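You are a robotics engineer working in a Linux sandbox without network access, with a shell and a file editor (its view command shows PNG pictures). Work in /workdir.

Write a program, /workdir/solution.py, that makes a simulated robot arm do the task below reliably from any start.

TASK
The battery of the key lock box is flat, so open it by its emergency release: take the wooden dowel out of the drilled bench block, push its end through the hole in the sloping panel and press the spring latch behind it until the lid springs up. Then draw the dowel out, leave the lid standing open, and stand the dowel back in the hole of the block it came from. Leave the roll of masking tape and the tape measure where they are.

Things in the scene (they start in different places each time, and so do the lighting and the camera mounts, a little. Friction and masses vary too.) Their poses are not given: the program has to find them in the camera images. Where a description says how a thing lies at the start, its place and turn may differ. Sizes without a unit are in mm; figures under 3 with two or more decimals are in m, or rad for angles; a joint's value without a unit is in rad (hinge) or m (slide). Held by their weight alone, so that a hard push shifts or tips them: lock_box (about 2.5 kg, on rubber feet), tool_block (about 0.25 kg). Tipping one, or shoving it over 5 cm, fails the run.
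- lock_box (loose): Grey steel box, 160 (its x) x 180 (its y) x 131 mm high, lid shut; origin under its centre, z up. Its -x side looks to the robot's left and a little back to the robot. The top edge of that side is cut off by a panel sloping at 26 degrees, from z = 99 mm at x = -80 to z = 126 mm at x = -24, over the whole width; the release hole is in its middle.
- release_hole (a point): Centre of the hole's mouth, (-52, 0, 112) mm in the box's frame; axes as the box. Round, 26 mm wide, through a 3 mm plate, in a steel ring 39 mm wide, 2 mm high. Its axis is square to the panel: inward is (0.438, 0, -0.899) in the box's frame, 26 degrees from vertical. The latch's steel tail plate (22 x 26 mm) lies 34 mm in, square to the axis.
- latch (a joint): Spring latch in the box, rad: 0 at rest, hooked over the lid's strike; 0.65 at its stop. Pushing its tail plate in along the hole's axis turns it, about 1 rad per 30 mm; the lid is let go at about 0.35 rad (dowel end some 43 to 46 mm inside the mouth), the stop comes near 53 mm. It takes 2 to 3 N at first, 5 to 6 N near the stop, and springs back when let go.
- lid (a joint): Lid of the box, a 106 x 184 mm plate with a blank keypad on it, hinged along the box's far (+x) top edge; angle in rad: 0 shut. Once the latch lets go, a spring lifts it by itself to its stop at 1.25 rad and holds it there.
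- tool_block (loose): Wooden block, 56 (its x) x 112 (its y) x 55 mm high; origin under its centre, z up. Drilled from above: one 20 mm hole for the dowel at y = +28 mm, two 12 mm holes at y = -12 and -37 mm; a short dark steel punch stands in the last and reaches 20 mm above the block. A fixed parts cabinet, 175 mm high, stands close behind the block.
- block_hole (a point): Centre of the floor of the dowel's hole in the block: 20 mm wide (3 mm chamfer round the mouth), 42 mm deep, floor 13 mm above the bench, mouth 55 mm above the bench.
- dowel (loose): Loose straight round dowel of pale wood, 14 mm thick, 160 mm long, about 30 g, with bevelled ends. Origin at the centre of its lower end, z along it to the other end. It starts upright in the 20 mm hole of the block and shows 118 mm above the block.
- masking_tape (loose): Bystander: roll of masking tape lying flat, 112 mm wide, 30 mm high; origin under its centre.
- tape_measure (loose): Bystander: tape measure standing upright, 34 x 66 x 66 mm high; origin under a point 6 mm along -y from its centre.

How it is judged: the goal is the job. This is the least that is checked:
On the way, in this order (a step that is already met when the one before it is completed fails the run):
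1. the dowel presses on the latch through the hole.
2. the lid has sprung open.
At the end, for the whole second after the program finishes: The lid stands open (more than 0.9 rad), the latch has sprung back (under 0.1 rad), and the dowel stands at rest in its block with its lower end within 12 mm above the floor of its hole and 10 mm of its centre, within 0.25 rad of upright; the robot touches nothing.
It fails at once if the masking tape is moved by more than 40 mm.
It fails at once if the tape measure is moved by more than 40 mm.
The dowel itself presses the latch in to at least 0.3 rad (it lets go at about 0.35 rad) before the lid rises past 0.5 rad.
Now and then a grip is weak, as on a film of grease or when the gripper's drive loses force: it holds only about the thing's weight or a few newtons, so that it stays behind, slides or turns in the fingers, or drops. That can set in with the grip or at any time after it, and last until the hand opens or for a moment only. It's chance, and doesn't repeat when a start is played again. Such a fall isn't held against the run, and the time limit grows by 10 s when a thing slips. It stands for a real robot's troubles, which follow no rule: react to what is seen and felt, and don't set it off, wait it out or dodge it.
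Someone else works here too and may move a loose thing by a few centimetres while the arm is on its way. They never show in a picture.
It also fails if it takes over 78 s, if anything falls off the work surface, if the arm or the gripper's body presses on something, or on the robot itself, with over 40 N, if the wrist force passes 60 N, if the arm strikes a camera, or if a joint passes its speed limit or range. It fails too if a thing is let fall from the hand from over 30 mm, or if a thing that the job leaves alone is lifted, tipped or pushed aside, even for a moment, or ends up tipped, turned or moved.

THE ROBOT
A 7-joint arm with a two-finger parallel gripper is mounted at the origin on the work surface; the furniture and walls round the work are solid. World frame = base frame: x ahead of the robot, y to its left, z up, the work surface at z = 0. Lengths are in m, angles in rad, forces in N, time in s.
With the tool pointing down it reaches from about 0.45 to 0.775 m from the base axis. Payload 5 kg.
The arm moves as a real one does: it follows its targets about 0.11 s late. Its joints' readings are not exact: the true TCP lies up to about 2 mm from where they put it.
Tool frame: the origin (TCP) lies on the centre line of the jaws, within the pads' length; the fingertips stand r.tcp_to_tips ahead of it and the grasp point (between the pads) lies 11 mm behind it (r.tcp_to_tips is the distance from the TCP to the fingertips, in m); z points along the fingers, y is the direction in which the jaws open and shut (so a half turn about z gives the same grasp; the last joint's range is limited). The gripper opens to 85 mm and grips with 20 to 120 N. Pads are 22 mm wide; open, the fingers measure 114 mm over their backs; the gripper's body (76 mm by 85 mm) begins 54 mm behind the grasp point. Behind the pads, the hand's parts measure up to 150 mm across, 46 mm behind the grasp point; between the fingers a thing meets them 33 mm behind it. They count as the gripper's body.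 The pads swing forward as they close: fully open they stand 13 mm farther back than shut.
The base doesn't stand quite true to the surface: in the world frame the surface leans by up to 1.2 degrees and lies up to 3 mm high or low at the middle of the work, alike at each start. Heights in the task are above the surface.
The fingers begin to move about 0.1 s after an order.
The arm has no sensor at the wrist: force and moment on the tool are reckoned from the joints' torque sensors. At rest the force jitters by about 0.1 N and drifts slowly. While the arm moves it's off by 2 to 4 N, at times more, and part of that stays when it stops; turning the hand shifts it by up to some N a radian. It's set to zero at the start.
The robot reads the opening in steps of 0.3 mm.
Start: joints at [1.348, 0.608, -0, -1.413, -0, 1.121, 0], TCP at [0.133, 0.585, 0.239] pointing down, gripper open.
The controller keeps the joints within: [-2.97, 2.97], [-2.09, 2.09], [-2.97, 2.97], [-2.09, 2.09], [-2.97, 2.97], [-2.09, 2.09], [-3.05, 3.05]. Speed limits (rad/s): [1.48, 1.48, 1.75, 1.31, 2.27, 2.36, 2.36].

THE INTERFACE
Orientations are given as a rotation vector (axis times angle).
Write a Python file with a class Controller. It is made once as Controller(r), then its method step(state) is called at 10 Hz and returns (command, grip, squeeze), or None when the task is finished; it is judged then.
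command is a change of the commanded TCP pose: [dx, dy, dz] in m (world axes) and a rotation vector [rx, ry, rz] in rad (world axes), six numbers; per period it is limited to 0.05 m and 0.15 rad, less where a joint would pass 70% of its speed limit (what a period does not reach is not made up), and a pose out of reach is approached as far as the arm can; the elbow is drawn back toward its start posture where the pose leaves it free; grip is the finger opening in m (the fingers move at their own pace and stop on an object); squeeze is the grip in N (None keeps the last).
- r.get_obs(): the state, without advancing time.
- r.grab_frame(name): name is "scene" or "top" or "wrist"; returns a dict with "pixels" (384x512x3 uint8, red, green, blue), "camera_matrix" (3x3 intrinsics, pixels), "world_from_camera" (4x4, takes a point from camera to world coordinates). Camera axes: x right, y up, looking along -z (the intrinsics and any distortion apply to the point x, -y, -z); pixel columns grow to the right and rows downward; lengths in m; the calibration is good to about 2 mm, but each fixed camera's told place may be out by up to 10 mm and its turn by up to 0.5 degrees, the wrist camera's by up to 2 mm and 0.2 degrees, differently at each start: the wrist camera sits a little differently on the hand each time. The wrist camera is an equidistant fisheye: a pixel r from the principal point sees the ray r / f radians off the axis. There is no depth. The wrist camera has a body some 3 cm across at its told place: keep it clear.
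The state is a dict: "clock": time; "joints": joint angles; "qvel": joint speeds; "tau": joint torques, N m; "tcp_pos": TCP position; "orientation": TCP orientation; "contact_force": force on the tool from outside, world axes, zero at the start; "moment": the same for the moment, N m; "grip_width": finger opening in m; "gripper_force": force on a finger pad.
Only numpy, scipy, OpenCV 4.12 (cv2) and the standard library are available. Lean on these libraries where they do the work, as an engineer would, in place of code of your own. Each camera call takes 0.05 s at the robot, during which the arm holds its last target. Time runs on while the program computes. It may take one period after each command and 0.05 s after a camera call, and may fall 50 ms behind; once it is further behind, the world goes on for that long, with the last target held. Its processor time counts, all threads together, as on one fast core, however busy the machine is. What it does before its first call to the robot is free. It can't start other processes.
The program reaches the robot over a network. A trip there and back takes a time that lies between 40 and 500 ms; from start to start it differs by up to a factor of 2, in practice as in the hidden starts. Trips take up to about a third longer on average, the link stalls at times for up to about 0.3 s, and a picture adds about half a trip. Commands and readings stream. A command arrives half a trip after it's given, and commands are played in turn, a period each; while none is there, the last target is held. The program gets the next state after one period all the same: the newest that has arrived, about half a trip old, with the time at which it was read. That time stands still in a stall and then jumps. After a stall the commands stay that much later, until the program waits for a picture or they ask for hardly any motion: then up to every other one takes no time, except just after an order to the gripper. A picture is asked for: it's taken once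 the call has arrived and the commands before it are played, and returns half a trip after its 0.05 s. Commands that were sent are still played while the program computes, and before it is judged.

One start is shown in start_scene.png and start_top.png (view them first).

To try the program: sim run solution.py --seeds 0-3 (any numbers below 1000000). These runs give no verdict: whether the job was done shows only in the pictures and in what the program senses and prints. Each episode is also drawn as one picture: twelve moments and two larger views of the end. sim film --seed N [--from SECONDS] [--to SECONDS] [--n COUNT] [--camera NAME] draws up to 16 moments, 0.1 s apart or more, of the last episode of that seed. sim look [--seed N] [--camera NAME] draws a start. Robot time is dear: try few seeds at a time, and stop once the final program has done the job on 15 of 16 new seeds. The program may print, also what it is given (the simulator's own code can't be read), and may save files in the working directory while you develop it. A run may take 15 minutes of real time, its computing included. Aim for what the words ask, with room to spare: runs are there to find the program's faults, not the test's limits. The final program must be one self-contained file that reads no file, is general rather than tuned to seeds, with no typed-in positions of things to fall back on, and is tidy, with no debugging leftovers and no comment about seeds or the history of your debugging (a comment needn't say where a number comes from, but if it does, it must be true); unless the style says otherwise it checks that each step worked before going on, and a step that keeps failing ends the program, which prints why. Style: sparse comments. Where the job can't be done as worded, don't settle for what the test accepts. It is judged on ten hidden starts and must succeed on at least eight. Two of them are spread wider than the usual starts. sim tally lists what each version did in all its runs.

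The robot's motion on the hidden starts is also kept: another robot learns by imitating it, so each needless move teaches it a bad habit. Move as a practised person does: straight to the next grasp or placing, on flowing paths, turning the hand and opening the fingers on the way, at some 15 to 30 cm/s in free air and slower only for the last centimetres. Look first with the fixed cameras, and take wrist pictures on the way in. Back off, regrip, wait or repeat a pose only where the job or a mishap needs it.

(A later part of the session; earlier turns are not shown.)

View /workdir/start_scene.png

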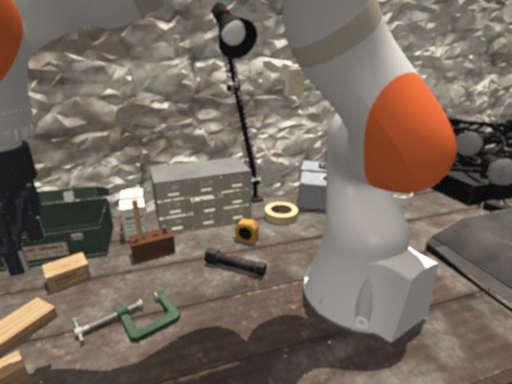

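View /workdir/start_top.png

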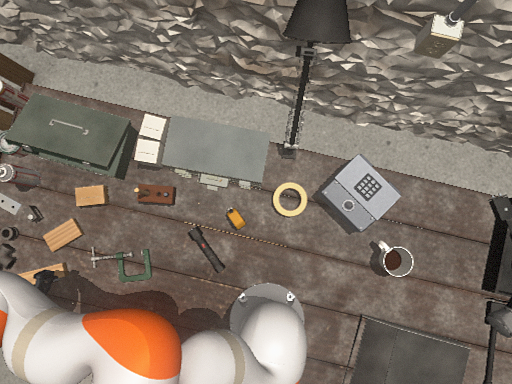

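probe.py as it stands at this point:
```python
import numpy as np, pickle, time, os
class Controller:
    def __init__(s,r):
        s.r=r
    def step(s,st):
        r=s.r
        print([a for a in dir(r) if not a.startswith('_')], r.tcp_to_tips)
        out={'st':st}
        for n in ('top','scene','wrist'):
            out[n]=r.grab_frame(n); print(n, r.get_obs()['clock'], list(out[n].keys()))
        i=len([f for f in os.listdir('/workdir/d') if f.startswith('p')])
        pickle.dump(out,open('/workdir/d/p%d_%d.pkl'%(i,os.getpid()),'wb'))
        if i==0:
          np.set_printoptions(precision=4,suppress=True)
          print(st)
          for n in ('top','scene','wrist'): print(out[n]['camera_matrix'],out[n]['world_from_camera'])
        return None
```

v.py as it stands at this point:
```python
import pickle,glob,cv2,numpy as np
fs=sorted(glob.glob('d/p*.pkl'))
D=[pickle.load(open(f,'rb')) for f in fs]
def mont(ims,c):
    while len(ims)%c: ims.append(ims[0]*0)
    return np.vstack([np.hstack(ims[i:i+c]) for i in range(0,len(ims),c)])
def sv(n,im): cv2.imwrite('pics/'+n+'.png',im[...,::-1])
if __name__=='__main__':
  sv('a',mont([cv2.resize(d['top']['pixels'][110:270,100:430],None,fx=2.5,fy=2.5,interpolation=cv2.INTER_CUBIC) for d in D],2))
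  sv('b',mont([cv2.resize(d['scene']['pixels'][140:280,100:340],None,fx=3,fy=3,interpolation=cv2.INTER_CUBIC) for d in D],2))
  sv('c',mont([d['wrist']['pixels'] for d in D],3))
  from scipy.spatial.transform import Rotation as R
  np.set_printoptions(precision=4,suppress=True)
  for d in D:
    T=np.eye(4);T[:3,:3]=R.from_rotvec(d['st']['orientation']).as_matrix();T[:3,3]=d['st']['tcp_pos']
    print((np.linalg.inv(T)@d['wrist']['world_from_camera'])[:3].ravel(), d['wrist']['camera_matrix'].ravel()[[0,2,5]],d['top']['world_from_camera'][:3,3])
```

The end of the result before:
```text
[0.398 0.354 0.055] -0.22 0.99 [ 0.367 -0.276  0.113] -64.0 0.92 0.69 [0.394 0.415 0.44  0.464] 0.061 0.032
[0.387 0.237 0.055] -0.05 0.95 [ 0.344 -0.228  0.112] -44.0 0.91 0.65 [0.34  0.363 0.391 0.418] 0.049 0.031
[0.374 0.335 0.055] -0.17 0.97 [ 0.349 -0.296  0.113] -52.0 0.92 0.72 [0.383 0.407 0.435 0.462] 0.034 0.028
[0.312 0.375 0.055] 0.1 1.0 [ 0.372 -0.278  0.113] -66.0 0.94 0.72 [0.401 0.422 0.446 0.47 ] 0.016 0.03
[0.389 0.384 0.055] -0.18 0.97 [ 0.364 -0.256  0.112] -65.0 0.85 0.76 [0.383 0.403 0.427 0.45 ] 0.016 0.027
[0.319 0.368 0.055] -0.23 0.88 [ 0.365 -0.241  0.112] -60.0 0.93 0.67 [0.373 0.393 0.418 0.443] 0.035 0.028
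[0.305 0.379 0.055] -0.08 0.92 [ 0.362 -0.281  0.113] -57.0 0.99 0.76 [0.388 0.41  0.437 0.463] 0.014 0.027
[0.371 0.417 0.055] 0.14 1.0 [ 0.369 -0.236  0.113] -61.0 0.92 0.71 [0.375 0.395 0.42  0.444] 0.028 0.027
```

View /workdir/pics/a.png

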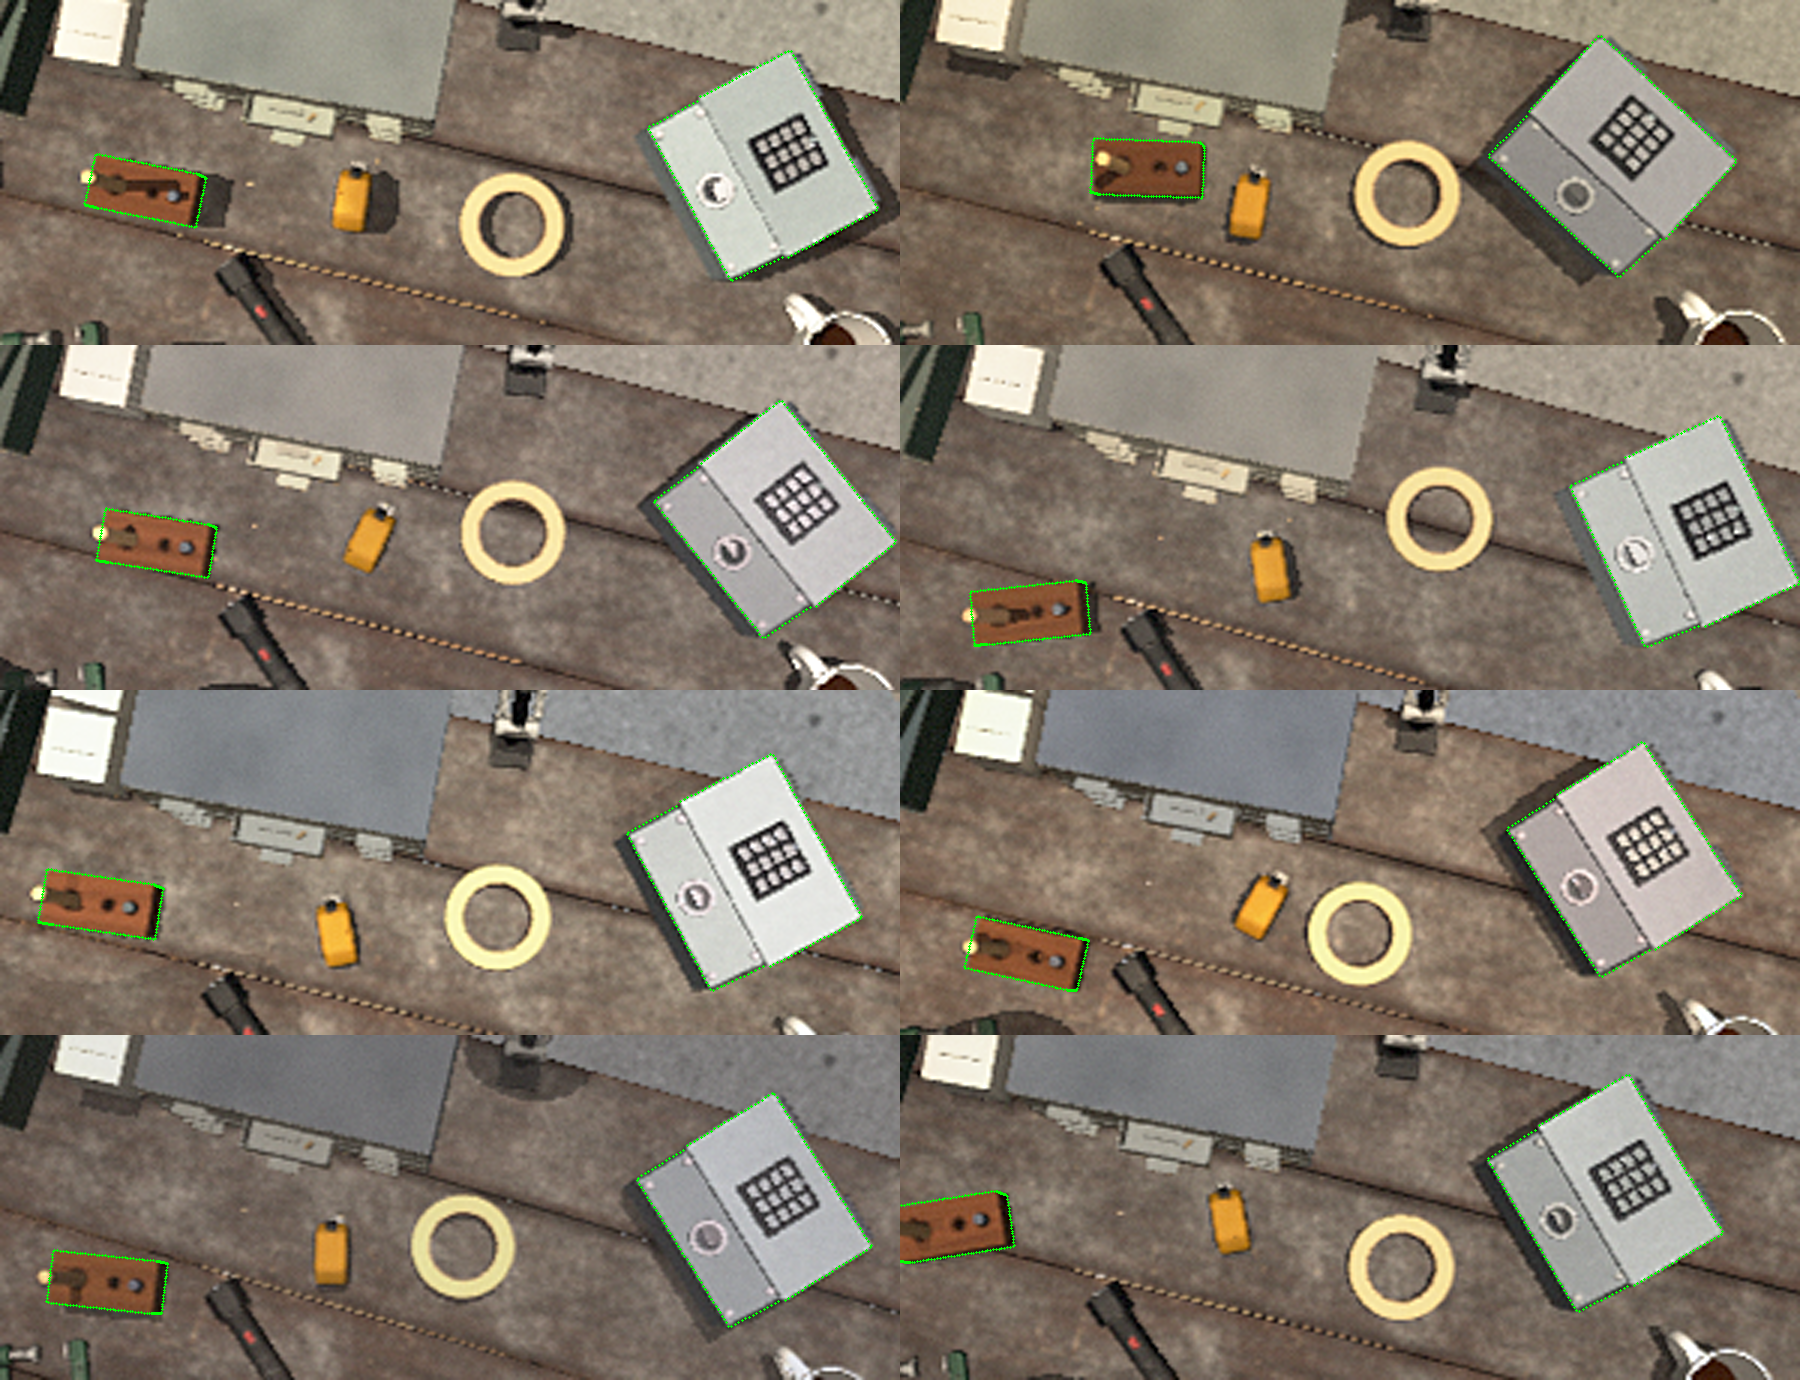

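```bash
cd /workdir; cat > mot.py <<'E'

PERIOD = 0.1
GRASP_POINT = np.array([0.0, 0.0, -0.011])
SLANT = np.radians(37)


def hand_axes(direction, side, slant):
    """Tool axes that hold a dowel along direction, at slant to the fingers, the hand leaning to side."""
    side = unit(side - (side @ direction) * direction)
    z = np.cos(slant) * direction - np.sin(slant) * side
    x = np.sin(slant) * direction + np.cos(slant) * side
    return np.column_stack([x, np.cross(z, x), z])


def trajectory(points, axes, speeds, blend, accel=0.6, spin=1.1):
    """Poses a period apart through the waypoints: corners rounded, a speed limit on each leg."""
    knots = np.column_stack([points, np.arange(len(points))])
    legs = np.linalg.norm(np.diff(points, axis=0), axis=1) + 1e-9
    t = np.linspace(0, 1, 60, endpoint=False)[:, None]
    pieces, last = [], knots[0]
    for i in range(1, len(knots) - 1):
        before, after = (knots[i] + (knots[j] - knots[i]) * min(blend / legs[min(i, j)], 0.5) for j in (i - 1, i + 1))
        pieces += [last + t * (before - last), (1 - t) ** 2 * before + 2 * t * (1 - t) * knots[i] + t ** 2 * after]
        last = after
    path = np.vstack(pieces + [last + t * (knots[-1] - last), knots[-1]])
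    path = path[np.r_[True, np.diff(path[:, 3]) > 1e-9]]
    slerp = Slerp(knots[:, 3], Rotation.from_matrix(axes))
    turns = slerp(path[:, 3])
    chords = np.diff(path[:, :3], axis=0)
    limit = np.asarray(speeds)[path[:-1, 3].astype(int)]
    steps = np.maximum(np.linalg.norm(chords, axis=1), (turns[1:] * turns[:-1].inv()).magnitude() * limit / spin) + 1e-9
    bend = np.linalg.norm(np.diff(chords / steps[:, None], axis=0), axis=1) / (steps[1:] + steps[:-1]) * 2
    speed = np.r_[0, np.minimum(limit[1:], np.sqrt(1.5 * accel / (bend + 1e-6))), 0]
    for i in range(len(steps)):
        speed[i + 1] = min(speed[i + 1], np.sqrt(speed[i] ** 2 + 2 * accel * steps[i]))
    for i in reversed(range(len(steps))):
        speed[i] = min(speed[i], np.sqrt(speed[i + 1] ** 2 + 2 * accel * steps[i]))
    times = np.r_[0, np.cumsum(2 * steps / (speed[1:] + speed[:-1]))]
    ticks = np.linspace(0, times[-1], int(np.ceil(times[-1] / PERIOD)) + 1)[1:]
    poses = np.column_stack([np.interp(ticks, times, column) for column in path.T])
    return zip(poses[:, :3], slerp(poses[:, 3]).as_matrix())
E
cat > pr2.py <<'E'

import pickle,os
class Controller:
    def __init__(s,r):
        s.r=r; s.job=s.run(); s.log=[]; s.fr=[]; s.grip=0.085; s.pos=None
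    def step(s,st):
        s.st=st
        if s.pos is None: s.pos=np.array(st['tcp_pos']); s.axes=Rotation.from_rotvec(st['orientation']).as_matrix()
        c=next(s.job,None); s.log.append((st,s.pos.copy(),s.axes.copy()))
        if c is None:
            pickle.dump((s.log,s.fr),open('/workdir/d/r_%.0f.pkl'%(s.id*1e4),'wb')); return None
        return c,s.grip,40
    def go(s,way,tip=GRASP_POINT,blend=0.05):
        for p,a in trajectory(np.array([s.pos+s.axes@tip]+[w[0] for w in way]),[s.axes]+[w[1] for w in way],[w[2] for w in way],blend):
            p=p-a@tip
            c=np.r_[p-s.pos,Rotation.from_matrix(a@s.axes.T).as_rotvec()]; s.pos,s.axes=p,a
            yield c
    def wait(s,n):
        for _ in range(n): yield np.zeros(6)
    def look(s,n,tag):
        f=s.r.grab_frame(n); st=s.r.get_obs(); s.fr.append((tag,n,f,st,s.pos.copy(),s.axes.copy()))
        print(tag,st['clock'],np.round((st['tcp_pos']-s.pos)*1e3,1),np.round(st['joints'],2))
        return View(f,n=='wrist')
    def run(s):
        v=s.look('top','start'); s.id=v.origin[2]
        b,_=find_block(v); x,_,_=find_box(v)
        side=np.array([0,1.,0]); A=hand_axes(-UP,side,SLANT)
        s.grip=0.045
        g=place(b,BLOCK_MOUTH)+UP*(0.118-0.025)
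        yield from s.go([(g+UP*.07+side*.025,A,.28)])
        v=s.look('wrist','hover'); b2,sh=find_block(v,b); print(b,b2,sh)
        g=place(b2,BLOCK_MOUTH)+UP*(0.118-0.025)
        yield from s.go([(g+UP*.035+side*.01,A,.15),(g,A,.1)])
        s.grip=0
        yield from s.wait(8)
        s.look('wrist','held')
        tip=GRASP_POINT+0.135*np.array([np.sin(SLANT),0,np.cos(SLANT)])
        m=place(x,BOX_MOUTH);d=turn(x[3])@BOX_INWARD;B=hand_axes(d,turn(x[3])@BOX_UPSLOPE,SLANT)
        h=place(b2,BLOCK_MOUTH); hov=m-d*.04
        ym=(np.pi/2+x[3])/2; M=hand_axes(unit(d-UP),turn(ym)[:,0],SLANT)
        mid=(h+hov)/2; mid[2]=.15
        yield from s.go([(h+UP*.01,A,.12),(h+UP*.06,A,.2),(mid,M,.28),(hov,B,.28)],tip)
        s.look('wrist','box')
        yield from s.wait(3)
        s.look('wrist','box2');s.look('top','box');s.look('scene','box')
        yield from s.go([(mid,M,.28),(h+UP*.06,A,.28),(h+UP*.03,A,.15)],tip)
        v=s.look('wrist','back'); print(find_block(v,b2)); s.look('scene','back');s.look('top','back')
        yield from s.go([(h-UP*.04,A,.05)],tip)
        yield from s.wait(3)
        s.grip=.045
        yield from s.wait(5)
        yield from s.go([(g+UP*.07+side*.025,A,.2)])
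        s.look('wrist','end')
E
cat vis.py mot.py pr2.py > probe.py; sim run probe.py --seeds 0-2; ls d pics
```

```text
seed 0: stopped at 2.22 s: the program stopped with an error, or used up its computing time (2.22 s)
  peaks (forces smoothed over 0.04 s; joint_speed as a share of its limit): {'wrist_N': 1.2, 'joint_speed': 0.24}
  printed:
    Traceback (most recent call last):
      File "/workdir/probe.py", line 232, in step
        c=next(s.job,None); s.log.append((st,s.pos.copy(),s.axes.copy()))
      File "/workdir/probe.py", line 255, in run
        g=place(b2,BLOCK_MOUTH)+UP*(0.118-0.025)
          ~~~~~^^^^^^^^^^^^^^^^
      File "/workdir/probe.py", line 29, in place
        return points @ turn(pose[3]).T + pose[:3]
                             ~~~~^^^
    TypeError: 'NoneType' object is not subscriptable
    start 0.2667 [-0. -0. -0.] [ 1.35  0.61 -0.   -1.41  0.    1.12 -0.  ]
    hover 2.1083 [-0.2  0.2 -0. ] [ 1.13  0.82 -0.1  -1.3  -0.24  1.6  -0.47]
    [ 3.14518924e-01  3.47241536e-01 -1.38350311e-06  1.03629286e-01] None 0.45
seed 1: stopped at 2.81 s: the program stopped with an error, or used up its computing time (2.81 s)
  peaks (forces smoothed over 0.04 s; joint_speed as a share of its limit): {'wrist_N': 1.26, 'joint_speed': 0.19}
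  printed:
    Traceback (most recent call last):
      File "/workdir/probe.py", line 232, in step
        c=next(s.job,None); s.log.append((st,s.pos.copy(),s.axes.copy()))
      File "/workdir/probe.py", line 255, in run
        g=place(b2,BLOCK_MOUTH)+UP*(0.118-0.025)
          ~~~~~^^^^^^^^^^^^^^^^
      File "/workdir/probe.py", line 29, in place
        return points @ turn(pose[3]).T + pose[:3]
                             ~~~~^^^
    TypeError: 'NoneType' object is not subscriptable
    start 0.275 [0. 0. 0.] [ 1.35  0.61  0.   -1.41 -0.    1.12  0.  ]
    hover 2.6583 [-0.6  0.8  0. ] [ 0.96  0.68 -0.18 -1.56 -0.33  1.4  -0.64]
    [ 3.85249893e-01  2.08594498e-01 -1.98780720e-06 -5.32186684e-02] None 0.45
seed 2: ran (18.81 s)
  peaks (forces smoothed over 0.04 s; joint_speed as a share of its limit): {'wrist_N': 2.78, 'joint_speed': 0.41}
  printed:
    start 0.2583 [ 0. -0.  0.] [ 1.35  0.61  0.   -1.41  0.    1.12  0.  ]
    hover 2.2583 [-0.5  0.4 -0. ] [ 1.02  0.88 -0.14 -1.18 -0.27  1.61 -0.61]
    [ 3.91494154e-01  3.27108627e-01 -1.17130836e-06 -2.24231559e-01] [ 0.38273172  0.321492   -0.00313236 -0.22762469] 0.910958904109589
    held 4.2583 [ 0.  -0.   0.1] [ 1.02  0.92 -0.16 -1.32 -0.26  1.43 -0.57]
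    box 8.4917 [-0.1  0.6  0. ] [-0.06  0.31 -0.66 -1.9   0.28  1.19  0.27]
    box2 9.1 [-0.  0. -0.] [-0.11  0.3  -0.61 -1.9   0.27  1.18  0.29]
    box 9.425 [-0.  0. -0.] [-0.11  0.3  -0.61 -1.9   0.27  1.18  0.29]
    box 9.7917 [ 0.  0. -0.] [-0.11  0.3  -0.61 -1.9   0.27  1.18  0.29]
    back 13.4917 [-0.1 -0.1  0.8] [ 0.87  0.82  0.1  -1.3  -0.42  1.59 -0.5 ]
    (array([ 0.38232553,  0.32149796, -0.0032725 , -0.2290666 ]), np.float64(0.9452054794520548))
    back 13.7667 [ 0. -0. -0.] [ 0.87  0.82  0.09 -1.3  -0.42  1.58 -0.5 ]
    back 14.0417 [ 0. -0. -0.] [ 0.87  0.82  0.09 -1.3  -0.42  1.58 -0.5 ]
    end 17.4333 [ 0.  -0.2 -0.6] [ 1.01  0.86 -0.11 -1.22 -0.29  1.59 -0.58]
seed 0 drawn, picture: /workdir/pics/film_11_0.png
seed 1 drawn, picture: /workdir/pics/film_11_1.png
seed 2 drawn, picture: /workdir/pics/film_11_2.png
3 run
d:
p0_876.pkl
p1_880.pkl
p2_879.pkl
p3_877.pkl
p4_908.pkl
p5_911.pkl
p6_914.pkl
p7_922.pkl
r_14452.pkl

pics:
a.png
b.png
c.png
film_11_0.png
film_11_1.png
film_11_2.png
look_1.png
look_2.png
look_3.png
```

```bash
cd /workdir; cat > t3.py <<'E'
from v import *
import sys
log,fr=pickle.load(open(sys.argv[1],'rb'))
sv('a',mont([f[2]['pixels'] for f in fr[1:]],3))
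np.set_printoptions(precision=1,suppress=True,linewidth=200)
for st,p,a in log: print('%.2f'%st['clock'],p*1e3,(st['tcp_pos']-p)*1e3,st['contact_force'],'%.1f %.1f'%(st['grip_width']*1e3,st['gripper_force']))
E
python3 t3.py d/r_14452.pkl
```

View /workdir/pics/a.png

View /workdir/pics/film_11_2.png

```text
0.00 [135.7 582.6 238.9] [-3.2  2.5  0.4] [0. 0. 0.] 85.3 0.0
0.36 [141.7 577.8 238.2] [-9.1  7.3  1.1] [ 0. -0. -0.] 85.3 0.0
0.46 [153.1 568.6 236.8] [-20.5  16.5   2.5] [-0.3  0.2 -0. ] 85.3 0.0
0.56 [169.  555.9 234.9] [-34.9  28.    4.2] [-1.3 -0.1  0.3] 81.1 0.0
0.66 [189.3 539.6 232.5] [-50.9  40.9   6.1] [-0.8  1.2  0.1] 67.5 0.0
0.73 [210.9 522.2 230. ] [-66.8  53.7   8. ] [-0.9 -0.  -0. ] 56.5 0.0
0.86 [232.5 504.8 227.4] [-73.9  59.5   8.7] [-1.4  0.   0.1] 44.9 0.0
0.97 [254.1 487.5 225. ] [-78.2  63.    9.1] [-1.5  0.   1.1] 44.9 0.0
1.06 [275.8 470.1 222.5] [-81.4  65.7   9.3] [-0.4 -0.5  1.9] 44.9 0.0
1.16 [297.4 452.8 220.1] [-81.7  65.9   9.2] [-0.4 -0.1  0.7] 44.9 0.0
1.23 [319.1 435.5 217.7] [-87.2  70.3   9.7] [-1.5  2.   1.9] 44.9 0.0
1.36 [340.8 418.2 215.3] [-81.8  65.9   9. ] [ 0.6 -0.4 -0.2] 44.9 0.0
1.47 [361.1 401.9 213.1] [-78.7  63.3   8.5] [ 0.3 -0.6 -0.8] 44.9 0.0
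1.57 [377.1 389.2 211.4] [-73.   58.7   7.8] [-1.  -0.3  0.6] 44.9 0.0
1.67 [388.5 380.1 210.2] [-62.8  50.5   6.6] [-2.  -0.7 -0.1] 44.9 0.0
1.77 [394.5 375.3 209.6] [-47.7  38.4   5. ] [-0.3 -0.1 -2.3] 44.9 0.0
1.87 [397.7 372.8 209.2] [-32.3  26.    3.3] [ 1.1 -0.5 -1.3] 44.9 0.0
1.94 [397.2 371.4 206.7] [-20.4  18.2   4.6] [0.4 0.9 0. ] 44.9 0.0
2.36 [395.5 367.4 199.3] [2.2 5.4 9.9] [-1.8  0.5  0.9] 44.9 0.0
2.46 [392.8 361.  187.3] [ 4.9 11.8 21.8] [-1.6  0.7  1.3] 44.9 0.0
2.55 [390.6 355.  174.9] [ 6.9 17.2 33.1] [-1.3  1.2  0.4] 44.9 0.0
2.62 [389.5 351.1 165.6] [ 7.3 19.6 39.7] [0.3 0.2 1.8] 44.9 0.0
2.76 [389.1 348.  156.3] [ 5.3 16.8 37.8] [1.7 1.7 1.9] 44.9 0.0
2.87 [389.1 345.2 146.9] [ 2.8 13.1 34.6] [-0.2  0.1 -0.7] 44.9 0.0
2.97 [389.1 342.9 138.9] [ 1.2 10.5 32. ] [ 0.3 -0.  -1.1] 44.9 0.0
3.05 [389.1 342.1 136.1] [ 0.5  8.2 26.8] [-0.1 -1.2  0.1] 44.9 0.0
3.16 [389.1 342.1 136.1] [ 0.1  4.9 16.7] [ 1.2 -0.2  1.1] 44.9 0.0
3.27 [389.1 342.1 136.1] [0.  2.1 7.3] [ 1.  -1.2  0.8] 44.9 0.0
3.36 [389.1 342.1 136.1] [-0.   0.6  2.3] [ 1.8 -0.4  0.9] 44.9 0.0
3.46 [389.1 342.1 136.1] [-0.   0.1  0.4] [ 2.4 -0.5  1. ] 40.4 0.0
3.56 [389.1 342.1 136.1] [-0.   0.   0.1] [ 2.2 -0.9  1.5] 25.5 0.0
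3.64 [389.1 342.1 136.1] [-0. -0.  0.] [ 1.7 -0.6  5. ] 13.2 29.4
3.76 [389.1 342.1 136.1] [-0.  -0.   0.1] [ 1.8 -0.8  3.5] 12.9 38.9
3.87 [389.1 342.1 136.1] [ 0.  -0.   0.1] [ 1.9 -0.9  3.6] 12.9 38.9
3.96 [389.1 342.1 139. ] [ 0.  -0.  -2.8] [ 1.9 -0.8  3.6] 12.9 38.9
4.33 [389.1 342.1 147.7] [  0.   -0.  -11.5] [ 2.3 -0.9  3.8] 12.9 38.9
4.44 [389.1 342.1 159.5] [  0.   -0.  -23.3] [ 2.5 -0.8  3.1] 12.9 38.9
4.54 [389.1 342.1 171.3] [ -0.   -0.  -33.8] [ 2.  -0.6  0.9] 12.9 38.9
4.65 [389.1 342.1 183.1] [ -0.   -0.1 -39.6] [ 1.7 -1.1 -1. ] 12.9 38.9
4.73 [389.1 342.1 196.3] [ -0.   -0.  -44.6] [ 2.2 -0.2 -0.4] 12.9 38.9
4.73 [389.1 342.1 213. ] [ -0.   -0.  -61.4] [ 2.2 -0.2 -0.4] 12.9 38.9
4.96 [388.9 338.  225.9] [  0.3   4.2 -49.3] [ 0.3 -0.8  0.7] 12.9 38.9
5.06 [388.4 328.1 234.4] [  0.7  14.1 -50.9] [ 0.3 -0.  -3.8] 12.9 38.9
5.13 [387.9 321.6 237.5] [  1.1  20.5 -46.4] [ 0.3 -0.6 -2.7] 12.9 38.9
5.24 [386.6 318.4 238.9] [  2.4  23.6 -32. ] [-1.1  0.5  0.1] 12.9 38.9
5.36 [384.7 312.4 240.9] [  4.2  25.8 -18.3] [-1.6  1.7  1.1] 12.9 38.9
5.45 [382.  300.9 243.5] [  6.6  30.1 -12.2] [-0.7  0.9  0.1] 12.9 38.9
5.55 [379.  283.7 245.8] [ 9.  40.3 -9.6] [-0.9 -0.3  0.2] 12.9 38.9
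5.66 [375.6 262.1 248.6] [ 11.2  56.9 -10. ] [-0.   0.9 -0.7] 12.9 38.9
5.72 [372.2 240.  251.5] [ 13.4  75.4 -11.7] [0.8 1.1 0.2] 12.9 38.9
5.86 [369.  218.1 254.3] [ 13.4  84.3 -11.5] [ 0.4  1.6 -0.3] 12.9 38.9
5.92 [366.2 196.4 257. ] [ 14.7  97.3 -12.8] [-1.3  3.1 -0.4] 12.9 38.9
6.06 [363.6 174.8 259.7] [ 12.9  91.3 -11.7] [ 0.7  1.2 -1.2] 12.9 38.9
6.15 [361.3 153.4 262.4] [ 12.1  92.8 -11.7] [ 1.1  0.7 -0.5] 12.9 38.9
6.22 [359.4 132.1 265. ] [ 12.   99.5 -12.5] [ 1.5 -0.2  0.2] 12.9 38.9
6.35 [357.8 110.8 267.6] [  9.6  91.7 -11.3] [-0.3 -1.1 -1. ] 12.9 38.9
6.45 [356.5  89.6 269.7] [  8.2  91.3 -10.7] [-2.1  0.2 -0.6] 12.9 38.9
6.54 [355.6  68.3 271. ] [ 7.  92.9 -9.6] [0.4 0.  0.7] 12.9 38.9
6.66 [352.2  46.  271.4] [ 8.  90.3 -6.9] [-0.2 -0.7 -1. ] 12.9 38.9
6.74 [349.   23.9 270.9] [ 9.8 94.7 -4.2] [ 1.5  0.5 -0.4] 12.9 38.9
6.86 [346.1   1.9 269.9] [11.1 91.9 -0.7] [-0.8  0.8  0.4] 12.9 38.9
6.92 [343.4 -19.8 268.8] [ 13.1 101.2   1.3] [-0.3  0.  -1.1] 12.9 38.9
7.03 [341.  -41.4 267.7] [13.  97.4  3.3] [-1.5 -0.5  0.5] 12.9 38.9
7.13 [338.9 -63.  266.6] [11.9 96.7  4.4] [-0.2  0.7  0.7] 12.9 38.9
7.25 [337.2 -84.4 265.4] [10.2 92.5  4.7] [-2.8 -0.6  0.4] 12.9 38.9
7.33 [ 335.7 -105.8  264.3] [ 9.3 95.8  5.1] [-1.5  0.8 -2.1] 12.9 38.9
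7.46 [ 334.5 -127.1  263.1] [ 7.4 90.1  4.9] [-2.6 -0.4 -1.3] 12.9 38.9
7.56 [ 333.7 -148.5  261.9] [ 6.1 90.   4.9] [-3.  -1.2  0.7] 12.9 38.9
7.65 [ 333.2 -168.7  260.9] [ 4.9 90.5  4.9] [-2.3 -0.8 -1.6] 12.9 38.9
7.76 [ 333.  -184.5  260. ] [ 3.4 83.2  4.4] [-3.  -0.4  0.3] 12.9 38.9
7.86 [ 333.  -195.8  259.5] [ 2.2 73.2  3.8] [-2.4 -0.9 -0.3] 12.9 38.9
7.95 [ 333.  -202.1  259.2] [ 1.4 60.   3. ] [-3.2 -1.7  0.7] 12.9 38.9
8.06 [ 333. -205.  259.] [ 0.6 41.2  2. ] [-2.1  1.3  0.8] 12.9 38.9
8.15 [ 333. -205.  259.] [ 0.3 25.8  1.2] [-3.4 -2.  -0.3] 12.9 38.9
8.59 [ 333. -205.  259.] [-0.   0.1  0. ] [-1.1 -0.6 -1.1] 12.9 38.9
8.69 [ 333. -205.  259.] [-0.  0. -0.] [-1.2 -0.6 -1. ] 12.9 38.9
8.78 [ 333.  -202.   259.2] [ 0.  -2.9 -0.2] [-1.1 -0.7 -1.2] 12.9 38.9
9.91 [ 333.  -195.6  259.5] [ 0.  -9.4 -0.5] [-1.1 -0.8 -1.1] 12.9 38.9
10.01 [ 333.  -184.1  260.1] [ -0.  -20.9  -1. ] [-1.3 -1.2 -1. ] 12.9 38.9
10.10 [ 333.2 -167.9  260.9] [ -0.3 -35.6  -1.8] [-1.1 -2.1 -1.8] 12.9 38.9
10.20 [ 333.7 -147.4  262. ] [ -0.8 -51.8  -2.7] [-1.5 -2.1 -1.5] 12.9 38.9
10.30 [ 334.6 -125.8  263.2] [ -1.6 -65.5  -3.5] [-1.9 -2.9 -1.2] 12.9 38.9
10.41 [ 335.8 -104.3  264.4] [ -2.6 -73.   -4. ] [-2.9 -3.4 -0.2] 12.9 38.9
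10.49 [337.3 -82.7 265.5] [ -3.8 -80.   -4.4] [-4.1 -3.9 -1.7] 12.9 38.9
10.61 [339.1 -61.  266.7] [ -4.8 -79.3  -4.4] [-2.3 -3.1 -1.3] 12.9 38.9
10.70 [341.2 -39.3 267.9] [ -6.1 -81.7  -4.5] [-0.3 -1.4 -0.2] 12.9 38.9
10.79 [343.7 -17.4 269. ] [ -7.3 -83.9  -4.6] [-2.3 -2.5 -0.2] 12.9 38.9
10.91 [346.4   4.6 270. ] [ -8.2 -80.7  -4.2] [-0.9 -3.2 -0.3] 12.9 38.9
11.00 [349.4  26.7 271. ] [ -9.5 -83.1  -4.1] [-1.4 -3.7 -0.5] 12.9 38.9
11.10 [352.6  49.1 271.4] [-10.5 -83.8  -3.3] [-0.9 -2.1  0.6] 12.9 38.9
11.19 [355.7  71.5 270.9] [-11.3 -86.2  -1.8] [-2.4 -3.2  0.2] 12.9 38.9
11.29 [356.7  93.  269.4] [ -9.5 -85.7   0.7] [-0.4 -1.9  0.7] 12.9 38.9
11.37 [358.  114.4 267.2] [ -8.6 -90.5   3.6] [-2.7 -2.2 -0.6] 12.9 38.9
11.47 [359.7 135.9 264.5] [ -6.8 -87.8   6.7] [ 0.5 -3.5 -0.3] 12.9 38.9
11.59 [361.8 157.5 261.9] [ -5.9 -83.5   8.5] [ 0.5 -0.5 -1.5] 12.9 38.9
11.69 [364.1 179.1 259.2] [ -6.8 -83.6   9.7] [ 0.3 -3.4  0.1] 12.9 38.9
11.78 [366.8 200.9 256.5] [ -8.3 -87.5  10.7] [ 1.2 -2.2  0.9] 12.9 38.9
11.90 [369.7 222.9 253.7] [ -9.4 -85.   10.6] [ 0.  -3.2  0.7] 12.9 38.9
12.00 [372.9 245.  250.8] [-10.6 -86.6  10.9] [ 1.1 -3.3 -0.2] 12.9 38.9
12.10 [376.4 267.4 247.9] [-11.7 -87.5  11.2] [-1.1 -1.2 -1.3] 12.9 38.9
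12.18 [379.8 288.5 245.2] [-13.2 -92.2  11.9] [ 0.3 -1.2 -1. ] 12.9 38.9
12.28 [382.7 304.6 242.9] [-12.9 -84.5  11.1] [ 0.5 -1.9  0.5] 12.9 38.9
12.41 [385.3 314.4 240.9] [-11.5 -66.6   9.6] [-0.1 -2.3 -0.9] 12.9 38.9
12.50 [387.  319.5 239.4] [-10.2 -51.6   8.4] [ 1.8 -2.  -1.4] 12.9 38.9
12.60 [388.1 322.2 238.6] [ -8.  -34.1   6.5] [-0.8 -1.3 -1.8] 12.9 38.9
12.69 [388.5 329.9 235.8] [ -5.8 -27.4   7.1] [-0.1 -1.4  0.8] 12.9 38.9
12.81 [388.9 340.  228.9] [ -3.6 -26.   11.7] [-1.2 -1.   0.2] 12.9 38.9
12.90 [389.1 342.1 219.9] [ -2.2 -23.2  19.5] [-0.7 -1.  -0.6] 12.9 38.9
13.00 [389.1 342.1 211. ] [ -1.2 -18.6  27.1] [-0.3 -1.9 -0. ] 12.9 38.9
13.09 [389.1 342.1 208.1] [ -0.5 -11.9  27. ] [ 0.6 -2.2  0.5] 12.9 38.9
13.20 [389.1 342.1 205.3] [-0.1 -3.4 22.8] [-1.4  0.   0.4] 12.9 38.9
14.15 [389.1 342.1 200.3] [ 0.  -0.   7.8] [-0.5 -0.8  0.1] 12.9 38.9
14.22 [389.1 342.1 195.4] [ 0.  -0.  12.7] [-0.5 -0.8  0.3] 12.9 38.9
14.35 [389.1 342.1 190.4] [ 0.  0. 16.] [-0.6 -0.5  0.1] 12.9 38.9
14.43 [389.1 342.1 185.5] [ 0.   0.  18.9] [ 0.1 -0.3  0.8] 12.9 38.9
14.54 [389.1 342.1 180.5] [ 0.   0.  18.7] [-0.  -0.4  0.2] 12.9 38.9
14.62 [389.1 342.1 175.6] [ 0.  0. 20.] [0.7 0.9 0.8] 12.9 38.9
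14.74 [389.1 342.1 170.6] [-0.   0.  18.7] [ 1.   0.2 -0.6] 12.9 38.9
14.85 [389.1 342.1 165.7] [ 0.   0.  18.3] [-0.  -0.2 -0.4] 12.9 38.9
14.94 [389.1 342.1 160.7] [ 0.   0.  18.7] [ 0.8 -0.1 -0.5] 12.9 38.9
15.03 [389.1 342.1 155.8] [ 0.   0.  19.1] [-0.9  0.8  0.4] 12.9 38.9
15.13 [389.1 342.1 150.8] [ 0.   0.  19.1] [-1.6  0.9  0.3] 12.9 38.9
15.24 [389.1 342.1 145.9] [ 0.   0.  18.7] [-0.2  0.3  0.7] 12.9 38.9
15.32 [389.1 342.1 140.9] [ 0.   0.  19.6] [-0.2  1.1  0.6] 12.9 38.9
15.44 [389.1 342.1 138.1] [ 0.   0.  16.6] [1.  0.8 1.7] 12.9 38.9
15.55 [389.1 342.1 138.1] [ 0.   0.  11.3] [-0.3  1.3  2.7] 12.9 38.9
15.64 [389.1 342.1 138.1] [0.  0.  6.7] [-0.3  0.8  1.4] 12.9 38.9
15.74 [389.1 342.1 138.1] [-0.  -0.   2.5] [-0.3 -0.1  0.3] 12.9 38.9
15.85 [389.1 342.1 138.1] [-0.  -0.   0.4] [-0.8  1.2  0.2] 12.9 38.9
15.95 [389.1 342.1 138.1] [-0. -0.  0.] [-0.8  1.3  0.7] 12.9 38.9
16.05 [389.1 342.1 138.1] [-0. -0. -0.] [-0.8  1.4  1. ] 12.9 38.9
16.14 [389.1 342.1 138.1] [ 0. -0. -0.] [-0.8  1.3  1.4] 14.5 0.0
16.22 [389.1 342.1 138.1] [0. 0. 0.] [-0.7  1.3  1.5] 25.2 0.0
16.34 [389.1 343.2 140.9] [ 0.  -1.  -2.8] [-0.7  1.3  1.4] 43.6 0.0
16.45 [389.1 346.2 149.2] [  0.   -4.1 -11.1] [-0.6  1.3  1.3] 44.9 0.0
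16.55 [389.1 351.4 163.1] [  0.   -9.2 -25. ] [-0.5  1.3  1.3] 44.9 0.0
16.63 [389.1 357.9 181.1] [ -0.  -15.6 -42.4] [-0.8  1.   0.5] 44.9 0.0
16.74 [389.1 363.1 195. ] [ -0.  -19.4 -52.5] [-0.7 -1.1 -1.7] 44.9 0.0
16.79 [389.1 366.1 203.3] [ -0.  -21.1 -57.2] [-0.3 -1.8 -3. ] 44.9 0.0
16.94 [389.1 367.1 206.1] [  0.1 -15.2 -41.2] [-0.3 -1.6 -1.2] 44.9 0.0
17.04 [389.1 367.1 206.1] [  0.2 -10.2 -28.4] [-0.1  0.2 -0.7] 44.9 0.0
```

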